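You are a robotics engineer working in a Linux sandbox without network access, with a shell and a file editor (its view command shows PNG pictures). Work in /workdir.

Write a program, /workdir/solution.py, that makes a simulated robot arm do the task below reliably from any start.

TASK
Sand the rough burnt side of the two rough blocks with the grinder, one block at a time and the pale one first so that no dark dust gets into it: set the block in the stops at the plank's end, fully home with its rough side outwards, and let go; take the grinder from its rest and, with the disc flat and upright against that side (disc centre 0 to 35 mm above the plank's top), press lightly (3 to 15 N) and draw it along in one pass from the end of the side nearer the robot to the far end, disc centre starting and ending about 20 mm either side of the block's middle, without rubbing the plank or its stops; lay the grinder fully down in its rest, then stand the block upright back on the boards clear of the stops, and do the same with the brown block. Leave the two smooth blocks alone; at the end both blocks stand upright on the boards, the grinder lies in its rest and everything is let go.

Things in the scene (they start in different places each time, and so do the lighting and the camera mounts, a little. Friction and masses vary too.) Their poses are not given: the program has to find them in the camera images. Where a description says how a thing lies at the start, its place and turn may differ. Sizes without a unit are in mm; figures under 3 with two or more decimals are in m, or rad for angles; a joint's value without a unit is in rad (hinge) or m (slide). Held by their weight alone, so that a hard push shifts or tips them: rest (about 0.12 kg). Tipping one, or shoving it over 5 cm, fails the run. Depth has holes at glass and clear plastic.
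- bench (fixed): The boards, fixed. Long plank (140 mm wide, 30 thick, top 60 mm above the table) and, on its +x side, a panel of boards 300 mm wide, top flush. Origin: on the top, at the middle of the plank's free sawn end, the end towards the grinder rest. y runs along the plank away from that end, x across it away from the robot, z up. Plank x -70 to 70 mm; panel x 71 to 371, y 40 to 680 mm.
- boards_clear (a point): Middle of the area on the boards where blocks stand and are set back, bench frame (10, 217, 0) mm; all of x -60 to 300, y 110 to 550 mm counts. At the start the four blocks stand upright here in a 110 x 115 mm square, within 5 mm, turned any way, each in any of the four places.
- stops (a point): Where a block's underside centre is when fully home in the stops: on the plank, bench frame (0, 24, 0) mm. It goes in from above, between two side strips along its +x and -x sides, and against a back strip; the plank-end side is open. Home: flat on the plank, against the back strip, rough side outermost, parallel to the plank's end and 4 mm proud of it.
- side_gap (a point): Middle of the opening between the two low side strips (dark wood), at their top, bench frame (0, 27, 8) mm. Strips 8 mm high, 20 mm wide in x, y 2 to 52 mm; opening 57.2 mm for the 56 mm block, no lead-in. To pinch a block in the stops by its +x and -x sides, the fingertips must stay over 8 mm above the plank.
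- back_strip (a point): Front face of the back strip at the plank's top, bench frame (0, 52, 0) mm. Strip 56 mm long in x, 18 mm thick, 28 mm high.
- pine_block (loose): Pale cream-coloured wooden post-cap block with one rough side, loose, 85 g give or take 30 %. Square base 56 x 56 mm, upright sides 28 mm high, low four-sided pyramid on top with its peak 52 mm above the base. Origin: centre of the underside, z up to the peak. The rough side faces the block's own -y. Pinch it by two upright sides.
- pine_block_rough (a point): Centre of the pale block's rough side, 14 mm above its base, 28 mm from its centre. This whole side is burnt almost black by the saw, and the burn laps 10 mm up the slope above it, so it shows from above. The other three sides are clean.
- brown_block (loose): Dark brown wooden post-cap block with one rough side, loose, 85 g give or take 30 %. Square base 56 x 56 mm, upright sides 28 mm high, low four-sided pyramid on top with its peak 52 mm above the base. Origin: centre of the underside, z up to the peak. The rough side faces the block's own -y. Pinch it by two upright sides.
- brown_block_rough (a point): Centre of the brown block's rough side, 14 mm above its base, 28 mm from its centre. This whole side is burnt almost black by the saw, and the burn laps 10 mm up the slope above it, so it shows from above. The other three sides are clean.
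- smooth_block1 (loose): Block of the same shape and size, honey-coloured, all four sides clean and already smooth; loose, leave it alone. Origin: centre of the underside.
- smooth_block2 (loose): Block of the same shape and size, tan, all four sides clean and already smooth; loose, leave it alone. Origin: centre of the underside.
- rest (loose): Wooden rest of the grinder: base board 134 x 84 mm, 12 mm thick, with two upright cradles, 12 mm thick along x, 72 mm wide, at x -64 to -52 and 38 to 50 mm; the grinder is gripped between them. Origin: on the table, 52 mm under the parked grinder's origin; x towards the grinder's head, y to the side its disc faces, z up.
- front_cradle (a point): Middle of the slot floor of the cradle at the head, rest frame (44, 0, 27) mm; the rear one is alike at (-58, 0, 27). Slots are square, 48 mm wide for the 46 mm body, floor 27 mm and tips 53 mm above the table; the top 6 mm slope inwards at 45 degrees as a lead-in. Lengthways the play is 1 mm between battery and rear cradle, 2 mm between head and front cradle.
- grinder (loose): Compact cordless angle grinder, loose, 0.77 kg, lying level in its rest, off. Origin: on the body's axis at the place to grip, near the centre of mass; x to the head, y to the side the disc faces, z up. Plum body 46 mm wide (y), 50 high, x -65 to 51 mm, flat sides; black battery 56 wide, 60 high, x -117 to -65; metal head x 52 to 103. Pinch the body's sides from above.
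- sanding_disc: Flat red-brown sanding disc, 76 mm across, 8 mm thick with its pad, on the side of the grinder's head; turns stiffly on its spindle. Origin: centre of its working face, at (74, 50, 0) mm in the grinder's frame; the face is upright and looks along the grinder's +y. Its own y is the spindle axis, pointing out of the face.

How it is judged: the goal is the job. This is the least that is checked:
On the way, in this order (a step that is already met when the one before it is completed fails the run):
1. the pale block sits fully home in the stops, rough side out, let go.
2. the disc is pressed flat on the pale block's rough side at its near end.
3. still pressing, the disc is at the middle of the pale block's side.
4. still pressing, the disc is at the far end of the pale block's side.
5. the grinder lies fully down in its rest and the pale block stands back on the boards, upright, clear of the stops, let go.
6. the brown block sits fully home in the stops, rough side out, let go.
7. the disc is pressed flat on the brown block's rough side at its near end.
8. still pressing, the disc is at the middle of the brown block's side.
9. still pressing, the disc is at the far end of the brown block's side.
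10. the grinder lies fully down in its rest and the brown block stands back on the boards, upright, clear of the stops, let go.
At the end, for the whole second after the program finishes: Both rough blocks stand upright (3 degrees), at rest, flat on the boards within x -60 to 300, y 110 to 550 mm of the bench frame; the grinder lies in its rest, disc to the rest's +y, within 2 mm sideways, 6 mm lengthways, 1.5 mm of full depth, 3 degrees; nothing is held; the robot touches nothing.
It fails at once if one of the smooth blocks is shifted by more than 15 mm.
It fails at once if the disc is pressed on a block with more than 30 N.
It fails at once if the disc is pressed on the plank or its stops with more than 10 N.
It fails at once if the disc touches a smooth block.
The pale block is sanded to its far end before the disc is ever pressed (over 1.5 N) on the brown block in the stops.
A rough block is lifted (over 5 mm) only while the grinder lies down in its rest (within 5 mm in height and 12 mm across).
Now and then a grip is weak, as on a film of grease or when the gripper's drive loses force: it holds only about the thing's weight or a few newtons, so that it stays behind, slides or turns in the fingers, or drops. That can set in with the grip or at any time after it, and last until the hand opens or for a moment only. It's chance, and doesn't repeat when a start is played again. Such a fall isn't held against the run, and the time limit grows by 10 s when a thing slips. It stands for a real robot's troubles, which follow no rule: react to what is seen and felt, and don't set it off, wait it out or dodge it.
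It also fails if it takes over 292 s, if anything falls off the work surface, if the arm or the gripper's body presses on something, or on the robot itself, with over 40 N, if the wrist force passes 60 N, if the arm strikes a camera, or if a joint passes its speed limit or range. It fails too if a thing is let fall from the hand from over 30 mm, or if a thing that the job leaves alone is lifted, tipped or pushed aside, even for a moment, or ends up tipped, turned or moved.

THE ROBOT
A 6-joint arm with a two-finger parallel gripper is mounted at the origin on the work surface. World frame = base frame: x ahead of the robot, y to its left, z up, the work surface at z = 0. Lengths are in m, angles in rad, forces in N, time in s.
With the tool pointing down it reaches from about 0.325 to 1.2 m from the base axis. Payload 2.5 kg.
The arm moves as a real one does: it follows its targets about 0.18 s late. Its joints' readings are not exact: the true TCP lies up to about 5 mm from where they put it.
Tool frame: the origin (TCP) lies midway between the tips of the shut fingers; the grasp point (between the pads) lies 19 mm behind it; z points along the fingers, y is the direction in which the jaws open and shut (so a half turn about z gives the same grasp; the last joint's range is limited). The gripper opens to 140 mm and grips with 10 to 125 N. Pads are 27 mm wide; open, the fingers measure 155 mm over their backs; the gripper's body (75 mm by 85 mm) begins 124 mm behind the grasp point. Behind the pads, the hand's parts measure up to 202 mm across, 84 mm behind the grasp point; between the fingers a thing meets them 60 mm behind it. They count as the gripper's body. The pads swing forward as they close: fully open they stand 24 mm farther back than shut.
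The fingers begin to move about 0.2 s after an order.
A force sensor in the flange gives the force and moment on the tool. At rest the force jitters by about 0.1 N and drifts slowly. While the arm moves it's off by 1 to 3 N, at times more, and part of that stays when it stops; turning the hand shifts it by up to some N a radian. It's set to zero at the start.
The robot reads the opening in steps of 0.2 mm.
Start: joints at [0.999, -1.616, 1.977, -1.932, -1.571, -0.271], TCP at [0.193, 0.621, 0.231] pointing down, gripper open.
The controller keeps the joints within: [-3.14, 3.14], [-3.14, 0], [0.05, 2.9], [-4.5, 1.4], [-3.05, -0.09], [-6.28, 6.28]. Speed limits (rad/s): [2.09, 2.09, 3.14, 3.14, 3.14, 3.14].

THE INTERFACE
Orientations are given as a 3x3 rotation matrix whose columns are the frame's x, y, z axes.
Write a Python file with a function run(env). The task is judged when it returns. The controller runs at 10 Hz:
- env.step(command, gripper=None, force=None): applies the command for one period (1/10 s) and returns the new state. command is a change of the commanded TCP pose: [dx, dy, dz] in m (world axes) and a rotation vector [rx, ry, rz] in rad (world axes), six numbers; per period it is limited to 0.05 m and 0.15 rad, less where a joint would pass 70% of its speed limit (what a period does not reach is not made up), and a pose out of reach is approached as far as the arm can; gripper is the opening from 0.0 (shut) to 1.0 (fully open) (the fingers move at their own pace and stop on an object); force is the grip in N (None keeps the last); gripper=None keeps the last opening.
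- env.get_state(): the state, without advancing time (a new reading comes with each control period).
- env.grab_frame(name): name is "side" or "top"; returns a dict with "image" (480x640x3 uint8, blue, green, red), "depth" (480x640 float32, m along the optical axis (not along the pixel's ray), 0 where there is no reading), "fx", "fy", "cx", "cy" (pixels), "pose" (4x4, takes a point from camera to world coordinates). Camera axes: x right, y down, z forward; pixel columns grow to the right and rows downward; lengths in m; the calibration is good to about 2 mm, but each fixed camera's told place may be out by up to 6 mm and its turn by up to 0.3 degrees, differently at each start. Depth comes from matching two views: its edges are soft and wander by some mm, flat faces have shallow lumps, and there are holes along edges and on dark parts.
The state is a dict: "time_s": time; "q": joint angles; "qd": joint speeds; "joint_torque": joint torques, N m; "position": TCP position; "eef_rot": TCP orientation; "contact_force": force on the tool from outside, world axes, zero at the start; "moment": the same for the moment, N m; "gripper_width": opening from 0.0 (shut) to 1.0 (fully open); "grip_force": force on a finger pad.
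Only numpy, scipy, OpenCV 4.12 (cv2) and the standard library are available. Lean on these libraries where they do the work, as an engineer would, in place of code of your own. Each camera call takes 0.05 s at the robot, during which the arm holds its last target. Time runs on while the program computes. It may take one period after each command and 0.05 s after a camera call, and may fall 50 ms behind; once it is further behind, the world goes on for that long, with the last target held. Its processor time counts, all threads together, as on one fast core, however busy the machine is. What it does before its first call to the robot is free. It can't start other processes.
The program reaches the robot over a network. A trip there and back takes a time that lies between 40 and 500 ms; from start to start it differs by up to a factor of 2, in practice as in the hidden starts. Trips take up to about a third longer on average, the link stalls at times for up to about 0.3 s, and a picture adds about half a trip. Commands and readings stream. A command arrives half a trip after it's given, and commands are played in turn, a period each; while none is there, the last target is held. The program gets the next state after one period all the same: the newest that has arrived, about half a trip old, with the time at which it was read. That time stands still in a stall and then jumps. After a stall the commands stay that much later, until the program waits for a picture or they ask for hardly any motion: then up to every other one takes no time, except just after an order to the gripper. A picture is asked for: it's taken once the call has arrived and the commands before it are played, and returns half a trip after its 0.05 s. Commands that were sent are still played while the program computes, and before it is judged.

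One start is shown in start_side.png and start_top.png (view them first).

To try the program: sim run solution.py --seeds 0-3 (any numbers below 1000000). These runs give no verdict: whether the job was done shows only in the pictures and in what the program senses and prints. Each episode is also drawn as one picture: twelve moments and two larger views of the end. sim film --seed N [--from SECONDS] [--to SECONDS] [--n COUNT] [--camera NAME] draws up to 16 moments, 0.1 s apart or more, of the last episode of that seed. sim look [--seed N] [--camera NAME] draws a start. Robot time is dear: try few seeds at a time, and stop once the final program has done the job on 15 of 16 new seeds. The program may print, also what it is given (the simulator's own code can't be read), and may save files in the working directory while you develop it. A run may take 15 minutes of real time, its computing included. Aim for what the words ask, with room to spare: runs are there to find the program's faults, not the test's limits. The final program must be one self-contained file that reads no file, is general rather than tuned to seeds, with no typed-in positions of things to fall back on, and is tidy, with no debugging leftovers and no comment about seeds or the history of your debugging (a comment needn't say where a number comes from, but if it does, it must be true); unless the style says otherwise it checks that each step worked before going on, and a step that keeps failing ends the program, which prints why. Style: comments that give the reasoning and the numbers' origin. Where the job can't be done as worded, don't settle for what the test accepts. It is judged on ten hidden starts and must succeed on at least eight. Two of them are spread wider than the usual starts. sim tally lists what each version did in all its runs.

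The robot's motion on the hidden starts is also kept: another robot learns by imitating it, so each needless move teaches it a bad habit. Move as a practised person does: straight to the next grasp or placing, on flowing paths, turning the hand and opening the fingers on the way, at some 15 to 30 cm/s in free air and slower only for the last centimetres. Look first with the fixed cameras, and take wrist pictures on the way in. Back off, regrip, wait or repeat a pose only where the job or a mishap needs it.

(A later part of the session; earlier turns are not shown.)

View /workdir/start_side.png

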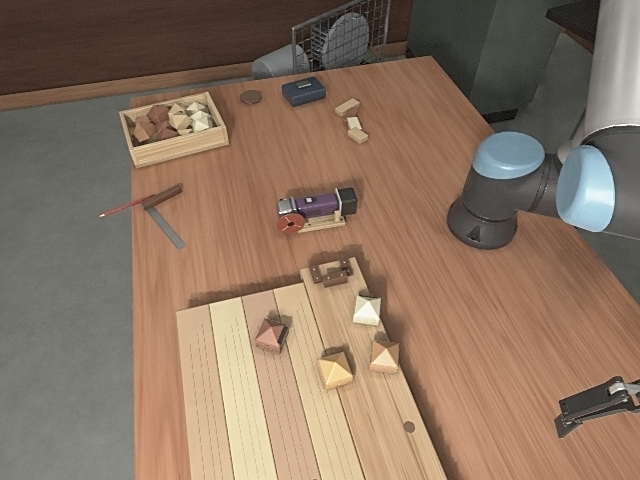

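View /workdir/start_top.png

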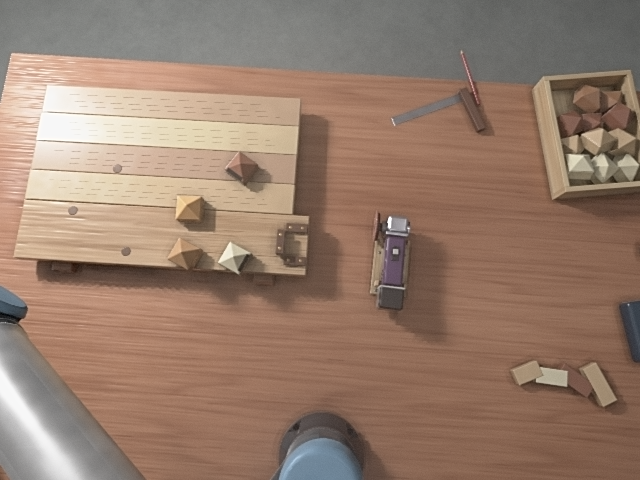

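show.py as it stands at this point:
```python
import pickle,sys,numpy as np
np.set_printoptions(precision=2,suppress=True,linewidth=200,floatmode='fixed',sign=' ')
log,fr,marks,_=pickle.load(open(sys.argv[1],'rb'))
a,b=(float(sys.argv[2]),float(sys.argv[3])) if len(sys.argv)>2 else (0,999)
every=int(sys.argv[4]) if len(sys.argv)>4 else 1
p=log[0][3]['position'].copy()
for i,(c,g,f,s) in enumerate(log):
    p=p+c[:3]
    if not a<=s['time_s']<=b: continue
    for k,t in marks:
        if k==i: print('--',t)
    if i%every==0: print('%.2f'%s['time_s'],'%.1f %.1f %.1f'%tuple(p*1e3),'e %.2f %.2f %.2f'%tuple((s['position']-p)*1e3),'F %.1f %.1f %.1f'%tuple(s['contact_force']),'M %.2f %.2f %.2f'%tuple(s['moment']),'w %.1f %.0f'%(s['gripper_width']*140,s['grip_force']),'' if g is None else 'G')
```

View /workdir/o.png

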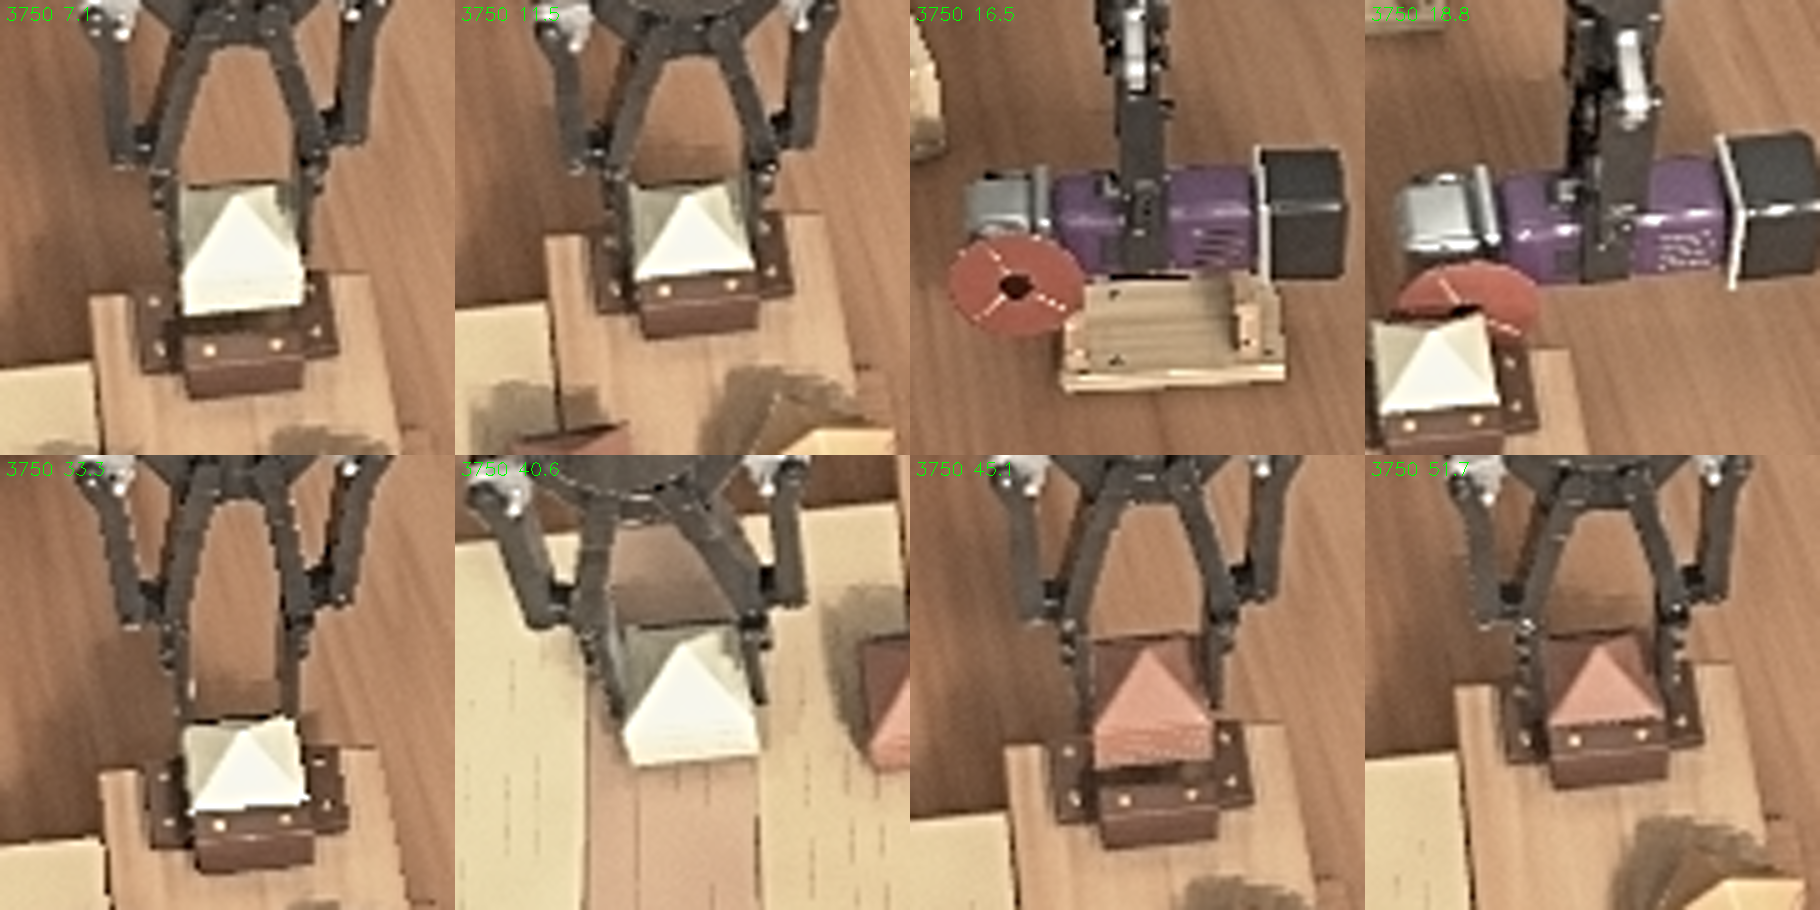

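```bash
cd /workdir && cat rec.py d_dev.py; ls data/r_*.pkl | wc -l; cat > ex.py <<'EOF'
from lib import *
import pickle,glob
out=[]
for p in sorted(glob.glob('data/r_*.pkl')):
    try: log,fr,marks,_=pickle.load(open(p,'rb'))
    except Exception as e: continue
    try:
        first={f[0]:View(f[3]) for f in fr[:2]}; B=find_bench([first['top'],first['side']])
    except Exception as e: print(p,e); continue
    print(p,len(fr),marks[1] if len(marks)>1 else None, fr[2][1] if len(fr)>2 else None)
EOF
python3 ex.py | tail -8
```

```text
import pickle,time,os
class Rec:
    def __init__(s,env): s.env=env; s.log=[]; s.frames=[]; s.marks=[]
    def get_state(s): return s.env.get_state()
    def step(s,c,gripper=None,force=None):
        st=s.env.step(c,gripper=gripper,force=force); s.log.append((np.array(c),gripper,force,st)); return st
    def grab_frame(s,n):
        f=s.env.grab_frame(n); s.frames.append((n,len(s.log),s.env.get_state(),dict(f,depth=f['depth'].astype(np.float16)))); return f
    def save(s,extra=None):
        name='/workdir/data/r_%d.pkl'%(time.time_ns()//1000%10**10)
        pickle.dump((s.log,s.frames[:38],s.marks,extra),open(name,'wb')); print('LOG',name)

_run=run
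def run(env):
    env=Rec(env)
    import builtins
    def pr(*a):
        env.marks.append((len(env.log),' '.join(map(str,a)))); builtins.print('%5.1f'%env.get_state()['time_s'],*a)
    globals()['print']=pr
    np.set_printoptions(suppress=True,linewidth=200)
    try: _run(env)
    finally:
        globals()['print']=builtins.print
        env.save()
27
data/r_9214756655.pkl 18 (61, '   hover 0.52 [-4.18  4.39 -0.  ] [-0.  -0.1 -0.6] [ 0.8 -0.   0.1] False') 60
data/r_9225079015.pkl 18 (70, '   hover 0.46 [-2.93 -1.81  0.02] [-0.2  1.4 -1.2] [ 4.8 -0.  -0.2] False') 69
data/r_9234325799.pkl 19 (58, '   hover 0.41 [-2.37  0.62  0.  ] [ 0.   1.4 -0.7] [3.8 0.  0. ] False') 57
data/r_9236551899.pkl 22 (56, '   hover 0.60 [-2.85 -3.46  0.03] [0.4 2.2 1. ] [ 2.4 -0.1  0. ] False') 55
data/r_9395706549.pkl 18 (67, '   hover 0.57 [-1.31  5.3   0.  ] [0.1 0.4 0.1] [ 0.7 -0.1  0.1] False') 66
data/r_9395819221.pkl 18 (60, '   hover 0.48 [-0.   -4.35  0.01] [0.1 1.8 0.2] [ 3.8 -0.  -0.3] False') 59
data/r_9428364211.pkl 26 (68, '   hover 0.45 [-1.18 -3.49 -0.03] [-0.3 -0.1 -1.8] [3.3 0.  0.1] False') 67
data/r_9791569261.pkl 18 (58, '   hover 0.57 [ 0.17 -0.59  0.03] [0.  3.2 0.3] [ 4.2 -0.  -0.3] False') 57
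```

```bash
cd /workdir && cat > ex.py <<'EOF'
from lib import *
import pickle,glob
out=[]
for p in sorted(glob.glob('data/r_*.pkl')):
    log,fr,marks,_=pickle.load(open(p,'rb'))
    first={f[0]:View(f[3]) for f in fr[:2]}; B=find_bench([first['top'],first['side']])
    for n,m in marks:
        kind=m.split()[0] if m.split() else ''
        if kind in('home','hover','parked'):
            c=[f for f in fr if f[1]<=n and n-f[1]<10 and f[0]=='side']
            if c:
                v=View(c[-1][3],first['side']); out.append((p[-8:-4],kind,m,B,v,c[-1][2]))
pickle.dump(out,open('cases.pkl','wb')); print(Counter(o[1] for o in out))
EOF
python3 ex.py
cat > ev.py <<'EOF'
from lib import *
import pickle
np.set_printoptions(suppress=True,linewidth=200,precision=1)
rng=np.random.default_rng(0)
def noisy(v):
    w=copy(v); w.__dict__.pop('gradient',None); w.image=v.image+rng.normal(0,1.5,v.image.shape).astype(np.float32); return w
for id,kind,m,B,v,st in pickle.load(open('cases.pkl','rb')):
    if kind!='home': continue
    rows=[]
    for k in range(8):
        w=noisy(v); home=B@HOME@shift(*rng.normal(0,.5,2))
        sh=SEATED_BLOCK
        T=search(sh,[home],[w],6); T,ma=fit(sh,T,[w],FLAT)
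        t=fit(sh,T,[w],LOOSE,(2,1.5,1.5))[0]
        T2,m2=fit(sh,home,[w],freedom(1,3,yaw=1),(2,1.5,1.5))
        alt=[fit(sh,T2@shift(z=4)@spin(a*DEG,Y),[w],freedom(3,3,yaw=2),(2,1.5,1.5))[1] for a in(-8.2,8.2)]
        rows.append(np.r_[ma*100,offset(B@HOME,T)[0][:2],tilt_of(t)/DEG,m2*100,offset(B@HOME,T2)[0][:2],max(alt)*100])
    r=np.array(rows); print(id,m[8:30],'match',r[:,0].min().round(),'y',r[:,2].min().round(1),r[:,2].max().round(1),'|d|',np.hypot(r[:,1],r[:,2]).max().round(1),'tilt',r[:,3].max().round(1),'|| m2',r[:,4].min().round(),'y',r[:,6].min().round(1),r[:,6].max().round(1),'alt/m',(r[:,7]/r[:,4]).max().round(2))
EOF
python3 ev.py
```

```text
Traceback (most recent call last):
  File "/workdir/ex.py", line 5, in <module>
    log,fr,marks,_=pickle.load(open(p,'rb'))
                   ~~~~~~~~~~~^^^^^^^^^^^^^^
_pickle.UnpicklingError: pickle data was truncated
Traceback (most recent call last):
  File "/workdir/ev.py", line 7, in <module>
    for id,kind,m,B,v,st in pickle.load(open('cases.pkl','rb')):
                                        ~~~~^^^^^^^^^^^^^^^^^^
FileNotFoundError: [Errno 2] No such file or directory: 'cases.pkl'
```

```bash
cd /workdir && sed -i "s/^    log,fr,marks,_=pickle.load(open(p,'rb'))/    try: log,fr,marks,_=pickle.load(open(p,'rb'))\n    except Exception: continue/" ex.py && python3 ex.py && python3 ev.py
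```

```text
Counter({'parked': 68, 'hover': 50, 'home': 49})
3750 [ 0.5 -0.7  0.  -0.  - match 49.0 y -0.7 -0.6 |d| 0.8 tilt 4.0 || m2 48.0 y -0.7 -0.6 alt/m 0.9
3750 [ 0.  -0.7 -0.  -0.    match 60.0 y -0.6 -0.6 |d| 0.6 tilt 2.1 || m2 60.0 y -0.6 -0.6 alt/m 0.75
2492 [ 0.3 -1.3  0.  -0.    match 56.0 y -1.5 -1.5 |d| 1.6 tilt 0.7 || m2 56.0 y -1.5 -1.5 alt/m 0.68
2492 [-0.  -5.2  0.   0.    match 52.0 y -5.4 -5.4 |d| 5.4 tilt 1.0 || m2 51.0 y -5.3 -5.2 alt/m 0.76
2492 [ 0.5 -1.2  0.   0.    match 48.0 y -1.5 -1.5 |d| 1.7 tilt 1.5 || m2 48.0 y -1.5 -1.4 alt/m 0.75
0031 [ 0.   0.1  0.   0.    match 53.0 y -0.1 -0.0 |d| 0.1 tilt 2.8 || m2 53.0 y -0.1 -0.0 alt/m 0.77
0031 [ 0.1 -0.5  0.  -0.    match 53.0 y -0.6 -0.5 |d| 0.6 tilt 2.5 || m2 53.0 y -0.6 -0.5 alt/m 0.76
3061 [ 0.9 -0.6  0.   0.  - match 46.0 y -0.8 -0.7 |d| 1.3 tilt 2.1 || m2 46.0 y -0.8 -0.7 alt/m 0.78
3061 [ 0.2 -0.9  0.   0.    match 55.0 y -1.0 -1.0 |d| 1.1 tilt 0.3 || m2 55.0 y -1.0 -1.0 alt/m 0.66
9548 [ 0.8  0.1  0.   0.  - match 49.0 y -0.1 -0.0 |d| 0.8 tilt 2.3 || m2 49.0 y -0.1 -0.0 alt/m 0.79
9548 [ 0.7  0.2  0.   0.  - match 47.0 y -0.2 -0.1 |d| 0.8 tilt 2.1 || m2 47.0 y -0.2 -0.1 alt/m 0.81
5005 [ 0.4  0.1  0.   0.  - match 54.0 y 0.0 0.0 |d| 0.4 tilt 3.0 || m2 54.0 y 0.0 0.0 alt/m 0.8
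5005 [0.3 0.6 0.  0.  0.  0 match 44.0 y 0.2 0.3 |d| 0.5 tilt 1.2 || m2 44.0 y 0.2 0.4 alt/m 0.91
5147 [0.3 0.1 0.  0.  0.  1 match 42.0 y -0.2 -0.1 |d| 0.4 tilt 3.6 || m2 41.0 y -0.3 -0.1 alt/m 0.77
5147 [ 0.3  0.3  0.   0.    match 48.0 y -0.1 0.1 |d| 0.4 tilt 3.4 || m2 48.0 y -0.1 0.0 alt/m 0.77
7951 [ 0.2 -1.   0.  -0.    match 50.0 y -1.3 -1.2 |d| 1.4 tilt 1.7 || m2 50.0 y -1.3 -1.1 alt/m 0.76
7951 [ 0.1 -1.1  0.   0.    match 56.0 y -1.2 -1.2 |d| 1.3 tilt 2.1 || m2 56.0 y -1.3 -1.2 alt/m 0.58
0073 [ 0.1 -0.2  0.   0.    match 49.0 y -0.5 -0.5 |d| 0.5 tilt 4.2 || m2 49.0 y -0.5 -0.4 alt/m 0.78
0073 [ 0.7 -0.2  0.   0.  - match 39.0 y -0.6 -0.6 |d| 0.9 tilt 4.4 || m2 40.0 y -0.6 -0.5 alt/m 1.11
2379 [ 0.7 -0.9  0.   0.  - match 50.0 y -0.9 -0.9 |d| 1.2 tilt 2.3 || m2 50.0 y -0.9 -0.8 alt/m 0.66
2379 [ 0.5 -1.4  0.   0.  - match 53.0 y -1.4 -1.3 |d| 1.4 tilt 2.3 || m2 53.0 y -1.4 -1.3 alt/m 0.65
2192 [ 0.4 -0.4  0.   0.  - match 57.0 y -0.4 -0.3 |d| 0.6 tilt 2.9 || m2 57.0 y -0.4 -0.3 alt/m 0.74
2192 [-0.6 -0.7  0.  -0.  - match 38.0 y -0.8 -0.7 |d| 1.1 tilt 1.7 || m2 37.0 y -0.7 -0.6 alt/m 0.91
2380 [ 0.6 -1.   0.   0.  - match 49.0 y -0.9 -0.9 |d| 1.1 tilt 3.2 || m2 50.0 y -0.9 -0.9 alt/m 0.69
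1784 [ 0.7 -0.3 -0.   0.  - match 54.0 y -0.4 -0.3 |d| 0.8 tilt 3.4 || m2 54.0 y -0.4 -0.3 alt/m 0.73
9404 [-0.  -0.7  0.   0.    match 53.0 y -0.7 -0.7 |d| 0.7 tilt 2.6 || m2 53.0 y -0.7 -0.7 alt/m 0.77
9404 [ 0.  -1.3  0.   0.    match 58.0 y -1.3 -1.2 |d| 1.3 tilt 2.2 || m2 58.0 y -1.3 -1.2 alt/m 0.8
4676 [ 0.4 -0.8  0.   0.    match 49.0 y -0.8 -0.8 |d| 0.9 tilt 2.6 || m2 49.0 y -0.8 -0.8 alt/m 0.84
4676 [ 0.1 -0.5 -0.   0.    match 37.0 y -0.5 -0.3 |d| 0.5 tilt 2.9 || m2 38.0 y -0.5 -0.3 alt/m 1.21
7641 [ 0.1 -0.5 -0.   0.    match 53.0 y -0.6 -0.5 |d| 0.6 tilt 3.3 || m2 53.0 y -0.6 -0.5 alt/m 0.84
7641 [ 0.1 -1.  -0.   0.  - match 47.0 y -1.1 -1.0 |d| 1.1 tilt 2.7 || m2 47.0 y -1.1 -1.0 alt/m 0.92
5310 [ 0.4 -0.1  0.   0.  - match 50.0 y -0.3 -0.3 |d| 0.6 tilt 3.1 || m2 50.0 y -0.3 -0.3 alt/m 0.9
5310 [ 0.1 -0.   0.   0.    match 46.0 y -0.2 -0.2 |d| 0.4 tilt 1.4 || m2 46.0 y -0.2 -0.2 alt/m 0.81
6655 [ 0.9 -0.9  0.  -0.  - match 56.0 y -0.9 -0.9 |d| 1.3 tilt 1.1 || m2 56.0 y -0.9 -0.9 alt/m 0.71
6655 [ 0.5 -1.   0.   0.  - match 57.0 y -1.0 -1.0 |d| 1.1 tilt 1.1 || m2 57.0 y -1.0 -1.0 alt/m 0.59
9015 [ 0.5 -0.4  0.   0.  - match 49.0 y -0.4 -0.4 |d| 0.7 tilt 3.4 || m2 49.0 y -0.4 -0.4 alt/m 0.73
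9015 [ 0.8 -0.7  0.  -0.  - match 52.0 y -0.8 -0.7 |d| 1.2 tilt 2.5 || m2 53.0 y -0.8 -0.7 alt/m 0.6
5799 [ 0.3 -0.8 -0.  -0.    match 46.0 y -0.8 -0.7 |d| 0.8 tilt 0.3 || m2 46.0 y -0.8 -0.7 alt/m 0.84
5799 [ 0.5 -1.5  0.   0.  - match 36.0 y -2.2 -1.5 |d| 3.2 tilt 4.5 || m2 49.0 y -1.5 -1.4 alt/m 0.79
1899 [ 0.6 -0.9  0.  -0.    match 57.0 y -1.0 -0.9 |d| 1.2 tilt 1.2 || m2 57.0 y -1.0 -0.9 alt/m 0.72
1899 [ 0.6 -1.5  0.   0.  - match 48.0 y -1.5 -1.4 |d| 1.6 tilt 2.1 || m2 48.0 y -1.5 -1.4 alt/m 0.93
6549 [ 0.4 -0.8  0.  -0.    match 57.0 y -0.8 -0.8 |d| 0.9 tilt 1.0 || m2 57.0 y -0.8 -0.8 alt/m 0.74
6549 [ 0.4 -1.   0.   0.  - match 39.0 y -1.1 -1.0 |d| 1.1 tilt 4.0 || m2 39.0 y -1.0 -1.0 alt/m 1.05
9221 [ 0.5 -0.5  0.   0.  - match 50.0 y -0.5 -0.5 |d| 0.7 tilt 3.0 || m2 49.0 y -0.5 -0.4 alt/m 0.77
9221 [ 0.2 -0.3  0.   0.  - match 43.0 y -0.5 -0.1 |d| 0.5 tilt 3.9 || m2 43.0 y -0.5 0.1 alt/m 0.84
4211 [ 1.  -1.4 -0.  -0.  - match 48.0 y -1.4 -1.3 |d| 1.7 tilt 2.4 || m2 48.0 y -1.4 -1.2 alt/m 0.7
4211 [ 0.2 -1.4  0.  -0.    match 53.0 y -1.5 -1.4 |d| 1.5 tilt 0.3 || m2 55.0 y -1.5 -1.4 alt/m 0.64
9261 [ 0.3 -0.5  0.   0.  - match 51.0 y -0.6 -0.5 |d| 0.6 tilt 2.3 || m2 51.0 y -0.6 -0.5 alt/m 0.84
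9261 [ 0.1 -1.   0.   0.  - match 38.0 y -1.1 -1.0 |d| 1.1 tilt 4.4 || m2 38.0 y -1.1 -0.9 alt/m 1.19
```

```bash
cd /workdir && cat > ev.py <<'EOF'
from lib import *
import pickle
np.set_printoptions(suppress=True,linewidth=200,precision=1)
rng=np.random.default_rng(0)
def noisy(v):
    w=copy(v); w.__dict__.pop('gradient',None); w.image=v.image+rng.normal(0,3,v.image.shape).astype(np.float32); return w
A=[];Bb=[]
for id,kind,m,B,v,st in pickle.load(open('cases.pkl','rb')):
    if kind!='home' or '-5.2' in m: continue
    rows=[]
    for k in range(24):
        if k%4==0: w=noisy(v)
        home=B@HOME@shift(*rng.uniform(-1,1,2))@spin(rng.normal(0,.3)*DEG)
        sh=SEATED_BLOCK
        S=search(sh,[home],[w],6); T,ma=fit(sh,S,[w],FLAT)
        t=fit(sh,T,[w],LOOSE,(2,1.5,1.5))[0]
        T2,m2=max(fit(sh,home,[w],FLAT),(T,ma-.03),key=lambda f:f[1])
        t2=fit(sh,T2,[w],LOOSE,(2,1.5,1.5))[0]
        rows.append(np.r_[ma*100,np.linalg.norm(offset(B@HOME,T)[0]),tilt_of(t)/DEG,m2*100,np.linalg.norm(offset(B@HOME,T2)[0]),tilt_of(t2)/DEG,offset(B@HOME,S)[0][:2]])
    r=np.array(rows)
    if r[:,1].max()>2 or r[:,2].max()>5 or id=='3750': print(id,m[8:20],r.min(0)[[0,3]],r.max(0)[[1,2,4,5]],(r[:,1]>2.2).sum(),(r[:,2]>6.5).sum(),(r[:,4]>2.2).sum(),(r[:,5]>6.5).sum(), r[r[:,1].argmax(),6:])
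EOF
python3 ev.py
```

```text
3750 [ 0.5 -0.7   [48.1 48.1] [0.9 4.  0.9 4. ] 0 0 0 0 [ 0.9 -0.7]
3750 [ 0.  -0.7 - [59.2 59.2] [0.7 2.4 0.7 2.4] 0 0 0 0 [-0.8 -1.2]
5799 [ 0.5 -1.5   [36. 48.] [3.2 4.7 1.7 3.3] 8 0 0 0 [-2.9 -4.5]
```

```bash
cd /workdir && python3 - <<'EOF'
import cv2,numpy as np
im=cv2.imread('pics/part_5_112.png'); c=[]
for r in range(4):
    c.append(np.hstack([cv2.resize(im[r*225+92:r*225+132,k*300+125:k*300+165],None,fx=8,fy=8,interpolation=cv2.INTER_CUBIC) for k in range(4)]))
cv2.imwrite('o.png',np.vstack(c))
EOF
```

View /workdir/o.png

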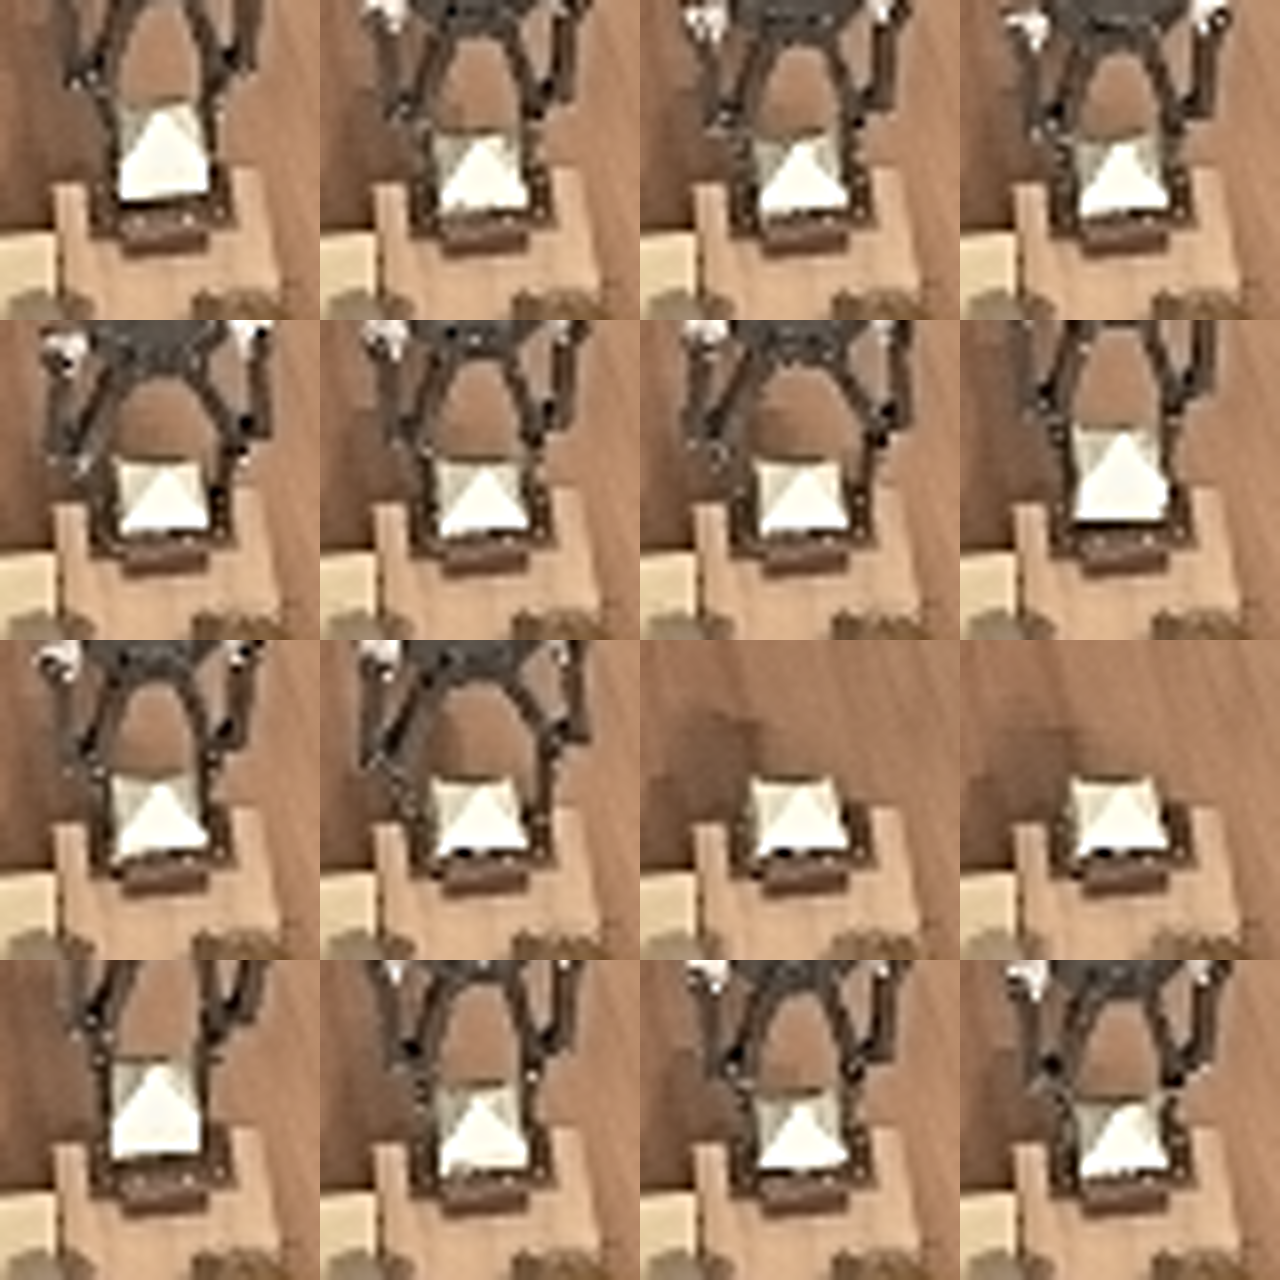

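```bash
cd /workdir && cat > cyc_tail.py <<'EOF'

def _cyc(self):
    for k in range(5):
        try:
            self.seat_block('pale')
            if self.seat_hand is not None and k<4: self.put_back('pale')
        except Mishap as m:
            print('MISHAP',m); self.recover_block('pale')
Job.run=_cyc
EOF
cat dev.py cyc_tail.py > cyc.py; sim run cyc.py --seeds 112
```

```text
seed 112: ran (65.41 s, 0.33 s of it while the program computed)
  peaks (forces smoothed over 0.04 s; joint_speed as a share of its limit): {'wrist_N': 21.66, 'joint_speed': 0.48}
  printed:
      7.2    hover 0.45 [-2.69 -1.53  0.06] [0.2 4.  0.7] [ 5.7 -0.  -0.3] False
      9.9    strip 0.0 8.7 [-2.4  0.3 11.6] [26. -4.]
     12.8    back [-0.8  0.8  1.5] [-2.3 -8.1 -0.3 -2.7  0.7 -0.1]
     13.7    standing 0.47 [-0.4  2.3 -0.5] [ 3.7  0.8 -0.3]
     13.7    home [ 0.3 -0.4  0.   0.   0.  -0.2]
     18.7    standing 0.50 [-0.   1.1  0.6] [ 2.  -0.2 -0. ]
     22.0    hover 0.43 [-0.02  1.23  0.04] [ 0.2  2.4 -1. ] [ 5.9  0.  -0.2] False
     24.6    strip 0.0 9.0 [-2.2  0.1 11.1] [27.  7.]
     27.7    back [-0.8  1.1  1.5] [-2.6 -7.   0.4 -2.2  0.6 -0.1]
     28.7    standing 0.48 [-0.8  2.9 -0.6] [ 4.1  1.  -1.3]
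     28.7    home [ 0.3 -0.7  0.  -0.   0.  -0.1]
     33.7    standing 0.50 [0.1 1.2 0.9] [ 1.9 -0.5 -0. ]
     37.0    hover 0.44 [0.04 1.29 0.05] [ 0.   2.9 -0.4] [ 5.5  0.  -0.3] False
     39.9    strip 0.0 8.9 [-2.3  0.2 11.3] [29.  4.]
     43.0    back [-0.8  0.8  1.5] [-1.9 -7.5 -1.5 -2.5  0.7 -0.1]
     44.1    standing 0.50 [-0.6  0.2  0.1] [-0.1  1.2 -0.2]
     44.1    home [ 0.3 -0.8  0.  -0.   0.   0.1]
     49.1    standing 0.51 [0.3 1.5 1.3] [ 2.  -0.9  0.2]
     52.4    hover 0.44 [-0.13  1.37  0.05] [ 0.1  3.3 -0.5] [ 5.7  0.  -0.2] False
     55.0    strip 0.0 9.0 [-2.3 -0.  12.1] [25.  8.]
     57.9    back [-0.8  0.4  1.5] [-1.6 -8.2  0.6 -2.6  0.7 -0.2]
     58.9    standing 0.48 [-1.5  1.8 -0.8] [ 3.3  3.  -1. ]
     58.9    home [ 0.  -0.5 -0.  -0.   0.   1.1]
     60.1 MISHAP it has left the fingers
     60.6    standing 0.54 [-1.   0.6 -1.7] [ 2.6  2.1 -0.2]
     63.3    back [-0.3  0.1  1. ] [-1.3 -6.2  0.6 -2.2  0.5  0.1]
     64.0    standing 0.46 [-0.6  2.8  0.6] [ 3.2  1.5 -1.3]
     64.0    home [ 0.3 -0.5  0.  -0.   0.   0.6]
     64.0 Both blocks are sanded and set back; the grinder lies in its rest.
    LOG /workdir/data/r_235244065.pkl
seed 112 drawn, picture: /workdir/pics/film_52_112.png
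1 run
```

```bash
cd /workdir && python3 ex.py && sed -i "s/or id=='3750'/or id in('3750','4065')/; s/if kind!='home' or/if id not in ('4065','3750') or kind!='home' or/; s/range(24)/range(60)/" ev.py && python3 ev.py; python3 show.py data/r_235244065.pkl 7 13.8 2
```

```text
Counter({'parked': 68, 'hover': 54, 'home': 54})
4065 [ 0.3 -0.4   [45.1 45.5] [0.7 3.9 0.6 3.9] 0 0 0 0 [ 0.4 -2.9]
4065 [ 0.3 -0.7   [45.8 45.8] [0.8 4.7 0.8 4.8] 0 0 0 0 [-0.8 -0.7]
4065 [ 0.3 -0.8   [49.6 49.5] [0.9 4.1 0.9 4.1] 0 0 0 0 [ 0.1 -3.2]
4065 [ 0.  -0.5 - [47.8 47.7] [0.6 4.6 0.5 4.6] 0 0 0 0 [-0.7 -1. ]
4065 [ 0.3 -0.5   [44.3 44.3] [0.6 3.7 0.6 3.7] 0 0 0 0 [ 0.7 -1.5]
3750 [ 0.5 -0.7   [47.1 47.1] [0.9 4.  0.9 4. ] 0 0 0 0 [ 1.7 -0.6]
3750 [ 0.  -0.7 - [58.8 58.8] [0.7 2.3 0.7 2.3] 0 0 0 0 [-2.1  0.4]
7.19 534.0 28.1 106.0 e -0.08 0.01 -0.07 F 0.7 -0.0 0.1 M -0.02 -0.03 0.02 w 54.6 26 
--    hover 0.45 [-2.69 -1.53  0.06] [0.2 4.  0.7] [ 5.7 -0.  -0.3] False
7.39 537.4 33.7 99.0 e -3.30 -5.35 6.88 F 0.7 -0.1 0.3 M -0.06 -0.01 0.02 w 54.6 26 
7.59 537.5 34.7 84.5 e -1.31 -3.22 17.52 F 0.1 -0.3 -0.8 M 0.02 -0.03 -0.00 w 54.6 26 
7.79 537.5 34.9 81.5 e -0.26 -0.83 8.51 F -0.3 0.3 -0.7 M 0.00 -0.02 -0.03 w 54.6 26 
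7.99 537.5 34.9 81.5 e -0.21 -0.08 1.21 F -0.2 -0.3 0.3 M -0.03 -0.03 -0.02 w 54.6 26 
8.19 537.5 34.9 80.9 e -0.10 0.02 0.66 F -0.6 -0.6 0.2 M -0.02 -0.02 -0.03 w 54.6 26 
8.39 537.5 34.9 80.1 e -0.07 0.02 1.04 F -0.2 -0.4 -0.3 M -0.01 -0.02 -0.01 w 54.6 26 
8.59 537.5 34.9 80.0 e 0.33 -0.08 0.74 F -1.8 -0.0 8.1 M 0.09 0.39 0.00 w 54.6 27 
8.79 537.5 34.9 80.0 e 0.64 -0.17 0.65 F -2.9 0.3 12.1 M 0.14 0.69 0.00 w 54.6 27 
8.99 537.5 34.9 80.0 e 0.65 -0.17 0.65 F -2.3 0.1 11.2 M 0.12 0.54 -0.00 w 54.6 27 
9.19 537.5 34.9 80.0 e 0.65 -0.16 0.65 F -2.3 0.0 11.3 M 0.12 0.54 0.00 w 54.6 27 
9.39 537.5 34.9 81.4 e 0.62 -0.15 -0.73 F -1.1 -0.1 8.8 M 0.08 0.13 -0.00 w 54.6 27 
9.59 537.5 34.9 81.4 e -0.00 -0.00 -0.30 F -0.1 -0.3 -0.3 M -0.00 -0.01 -0.01 w 54.6 26 
9.79 537.5 34.9 81.4 e -0.06 0.01 -0.09 F -0.0 -0.5 -0.1 M -0.00 -0.02 -0.00 w 54.6 26 
--    strip 0.0 8.7 [-2.4  0.3 11.6] [26. -4.]
9.99 536.7 35.0 81.4 e 0.73 -0.05 -0.07 F 0.2 -0.4 -0.3 M -0.01 -0.02 -0.01 w 54.6 26 
10.19 536.7 35.0 80.9 e 0.36 -0.04 0.40 F 0.4 -0.4 -0.5 M -0.01 -0.02 -0.00 w 54.6 26 
10.39 536.7 35.0 80.0 e 0.01 0.02 1.10 F 0.0 -0.3 -0.4 M -0.00 -0.02 0.01 w 54.6 26 
10.59 536.7 35.0 79.4 e -0.08 0.03 0.91 F 0.2 0.2 -0.5 M 0.01 -0.02 0.01 w 54.6 26 
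10.79 536.7 35.0 78.6 e -0.08 0.02 0.99 F -0.1 -0.1 -0.6 M 0.00 -0.01 0.01 w 54.6 26 
10.99 536.7 35.0 77.9 e -0.07 0.04 0.96 F 0.3 0.3 -0.5 M 0.01 -0.02 0.02 w 54.6 26 
11.19 536.7 35.0 77.3 e -0.07 0.01 0.82 F 0.6 0.6 -0.5 M 0.01 -0.03 0.02 w 54.6 26 
11.39 536.7 35.4 75.6 e -0.11 -0.39 1.81 F 0.6 0.8 -0.3 M -0.00 -0.02 0.03 w 54.6 26 
11.59 536.8 35.7 74.4 e -0.12 -0.43 1.74 F 0.3 0.2 -0.6 M 0.01 -0.02 0.02 w 54.6 26 
11.79 536.8 36.0 73.5 e -0.12 -0.34 1.32 F 0.2 -0.4 -0.0 M -0.00 -0.02 0.01 w 54.6 26 
11.99 536.9 36.7 73.5 e -0.18 -0.76 0.23 F 0.9 -0.1 0.0 M -0.02 -0.03 0.01 w 54.6 26 
12.19 536.9 37.2 73.5 e -0.16 -0.78 -0.04 F 0.6 -0.0 -0.3 M -0.01 -0.02 0.02 w 54.6 26 
12.39 537.0 37.8 73.5 e -0.16 -0.79 -0.07 F 0.2 -0.1 -0.8 M 0.00 -0.02 0.01 w 54.6 26 
12.59 537.0 38.4 73.5 e -0.18 -0.82 -0.09 F -0.3 -2.2 -0.4 M -0.64 0.13 -0.04 w 54.6 26 
12.79 537.0 38.2 73.5 e -0.13 -0.52 -0.03 F -1.6 -8.1 -0.2 M -2.68 0.62 -0.10 w 54.6 26 
--    back [-0.8  0.8  1.5] [-2.3 -8.1 -0.3 -2.7  0.7 -0.1]
12.99 537.0 38.2 72.7 e -0.13 -0.54 0.74 F -2.3 -9.3 0.1 M -3.06 0.80 -0.09 w 54.6 26 
13.19 537.0 38.2 72.3 e 0.02 -0.60 0.76 F -1.4 -8.9 2.1 M -2.79 0.61 -0.11 w 54.6 26 
13.39 537.0 38.2 72.3 e 0.35 -0.65 0.62 F -5.1 -7.4 12.2 M -2.27 2.23 -0.12 w 54.6 27 
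--    standing 0.47 [-0.4  2.3 -0.5] [ 3.7  0.8 -0.3]
--    home [ 0.3 -0.4  0.   0.   0.  -0.2]
13.80 537.0 38.2 72.3 e -0.00 -0.01 -0.00 F 0.1 -0.7 0.4 M -0.00 -0.01 -0.01 w 82.0 0 G
```

```bash
cd /workdir && python3 - <<'EOF'
import cv2,numpy as np
fs=['pics/film_%d_%d.png'%(37 if s<104 else 43 if s<110 else 50,s) for s in range(100,116)]
c=[]
for f in fs:
    im=cv2.imread(f)[675:,600:][90:370,110:410]; im=cv2.resize(im,None,fx=1.6,fy=1.6,interpolation=cv2.INTER_CUBIC)
    cv2.putText(im,f[-7:-4],(5,22),0,.8,(0,255,0),2); c.append(im)
cv2.imwrite('o.png',np.vstack([np.hstack(c[i:i+4]) for i in range(0,16,4)]))
EOF
sim tally | tail -40; grep -n -i "seed\|DBG\|debug" solution.py; md5sum solution.py
```

View /workdir/o.png

```text
versions 1-4: 15 runs
version 5, inj_6.py: 1 runs, on seeds 6; peak wrist force 55 N, highest fall 12 mm, largest shift of a thing to be left alone 0 mm
version 6, inj_7.py: 1 runs, on seeds 7; peak wrist force 33 N, highest fall 29 mm, largest shift of a thing to be left alone 0 mm
version 7, inj_8.py: 1 runs, on seeds 8; peak wrist force 21 N, highest fall 43 mm, largest shift of a thing to be left alone 0 mm
version 8, inj_9.py: 1 runs, on seeds 9; peak wrist force 34 N, highest fall 39 mm, largest shift of a thing to be left alone 0 mm
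version 9, inj_10.py: 1 runs, on seeds 10; peak wrist force 23 N, highest fall 36 mm, largest shift of a thing to be left alone 0 mm
version 10, inj_9.py: 1 runs, on seeds 9; peak wrist force 20 N, highest fall 19 mm, largest shift of a thing to be left alone 0 mm
version 11, inj_11.py: 1 runs, on seeds 11; peak wrist force 61 N, highest fall 4 mm, largest shift of a thing to be left alone 0 mm
version 12, dev.py: 8 runs, on seeds 20-27; peak wrist force 25 N, highest fall 0 mm, largest shift of a thing to be left alone 0 mm
version 13, dev.py: 3 runs, on seeds 30-32; peak wrist force 22 N, highest fall 0 mm, largest shift of a thing to be left alone 0 mm
version 14, solution.py as it stands: 16 runs, on seeds 100-115; peak wrist force 22 N, highest fall 2 mm, largest shift of a thing to be left alone 0 mm
version 15, dev.py: 2 runs, on seeds 105,112; peak wrist force 25 N, highest fall 0 mm, largest shift of a thing to be left alone 0 mm
version 16, cyc.py: 1 runs, on seeds 112; peak wrist force 22 N, highest fall 0 mm, largest shift of a thing to be left alone 0 mm
533c367466b89a16a2aaa070334cc150  solution.py
```

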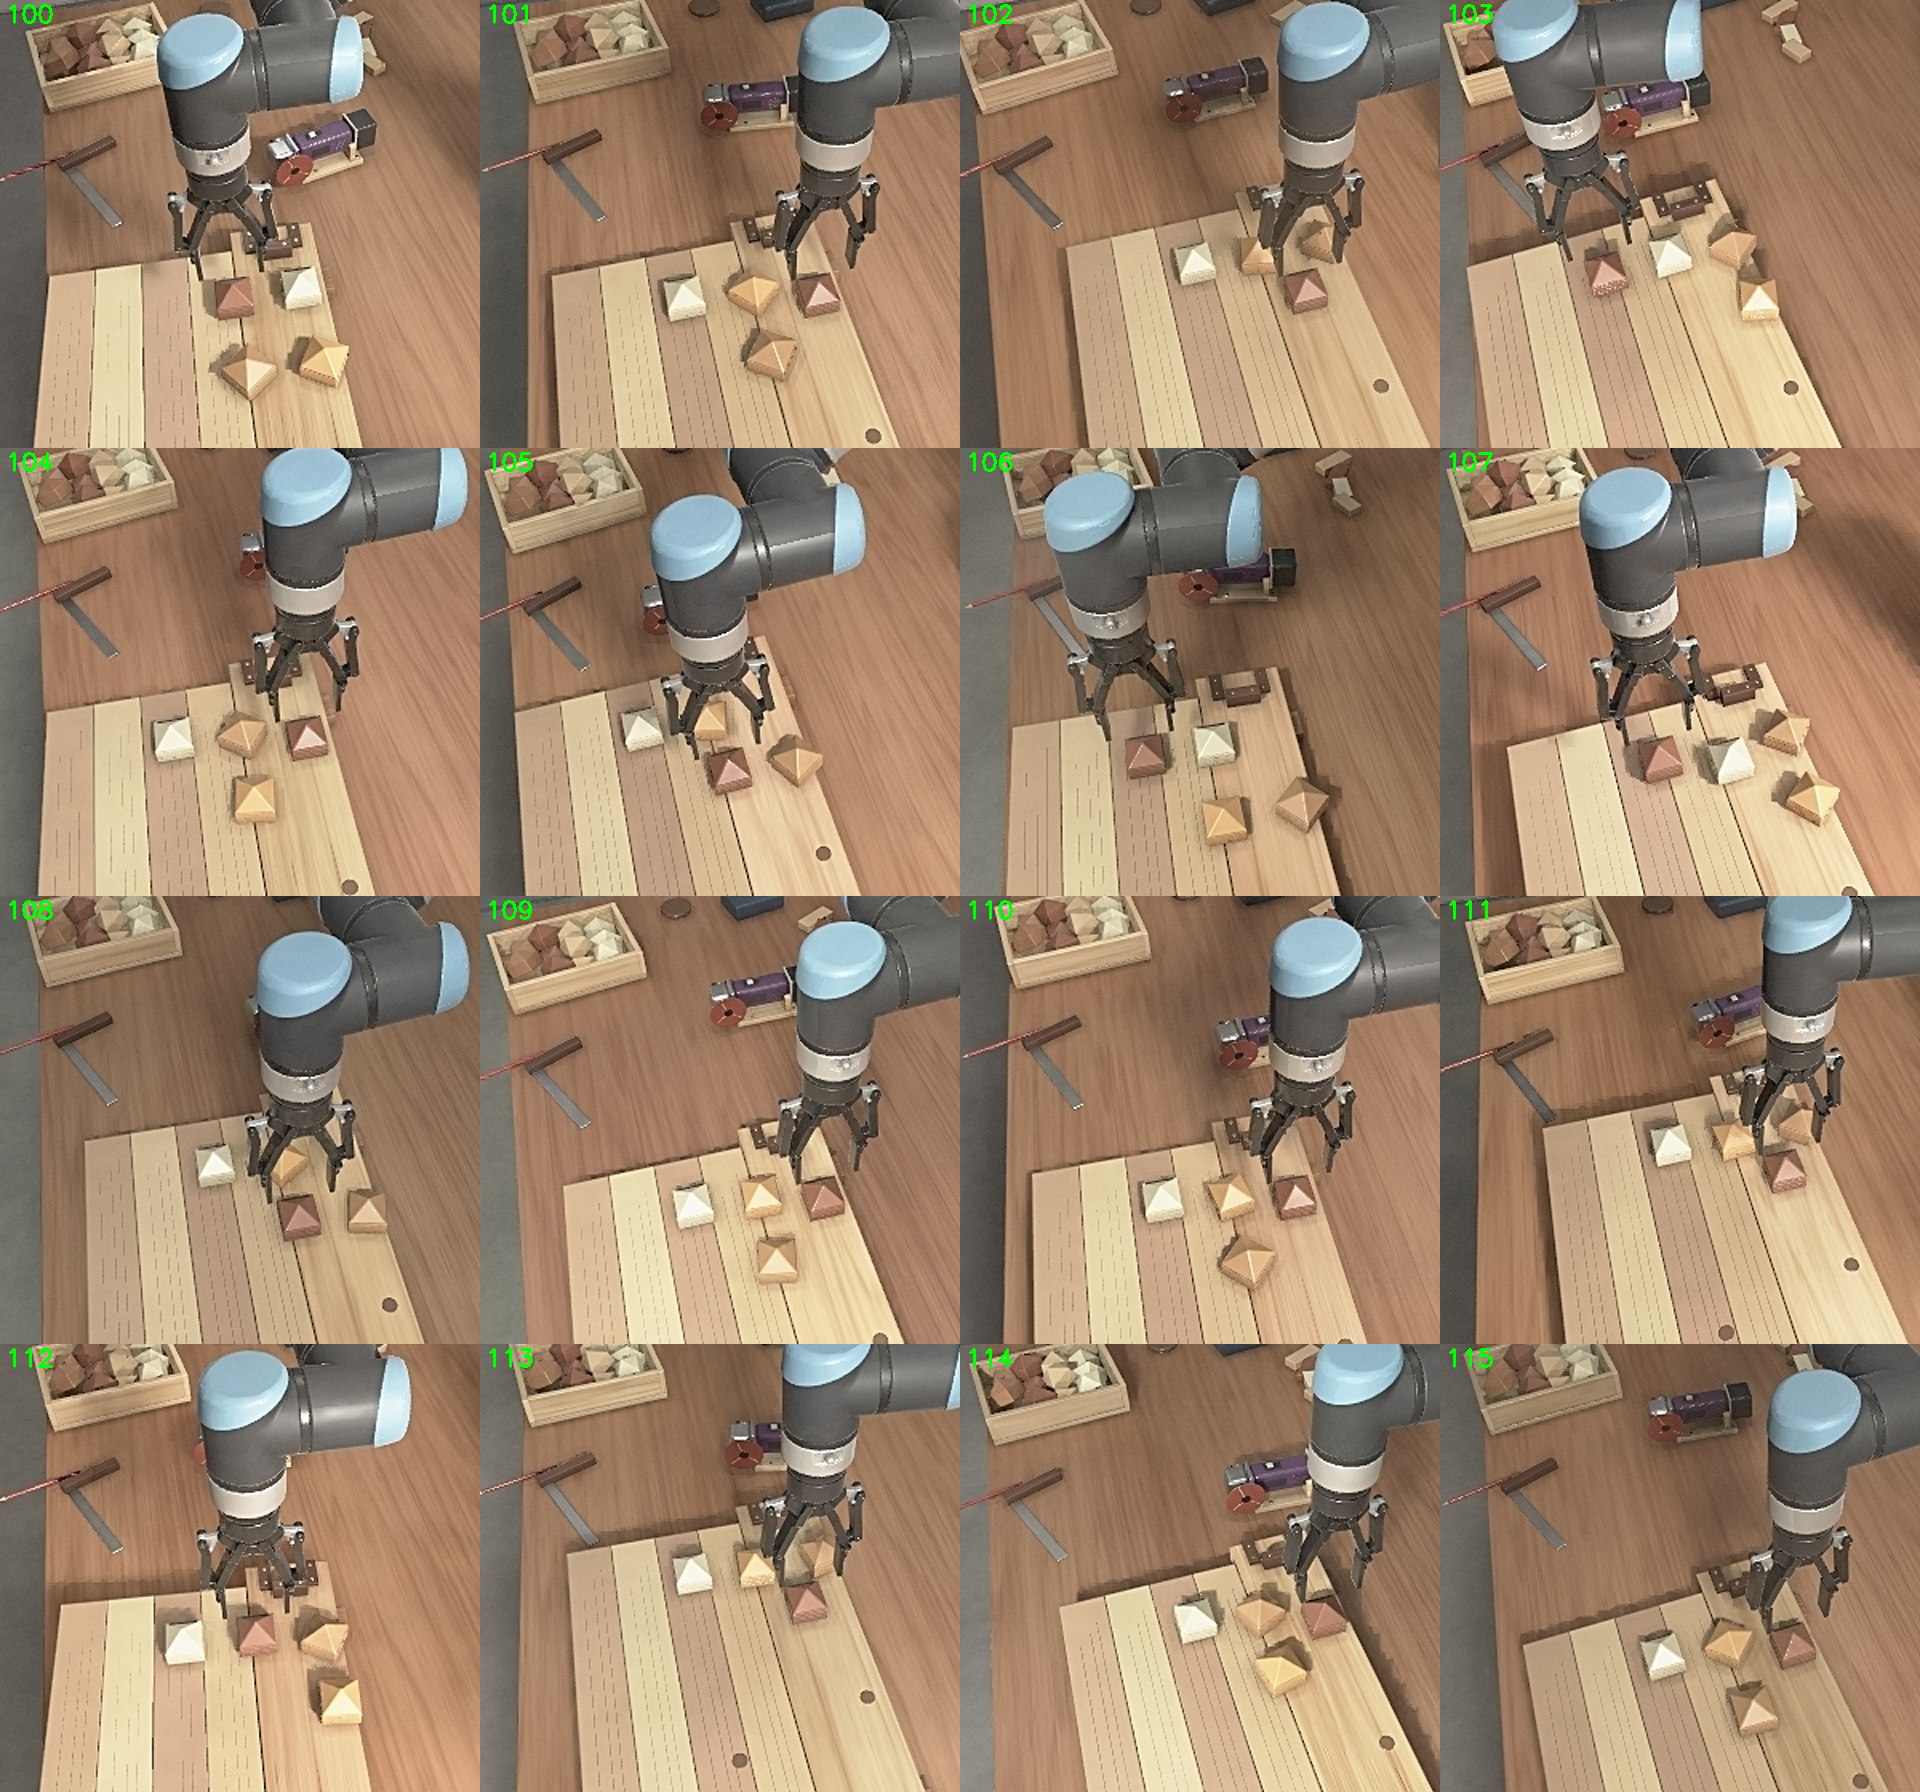

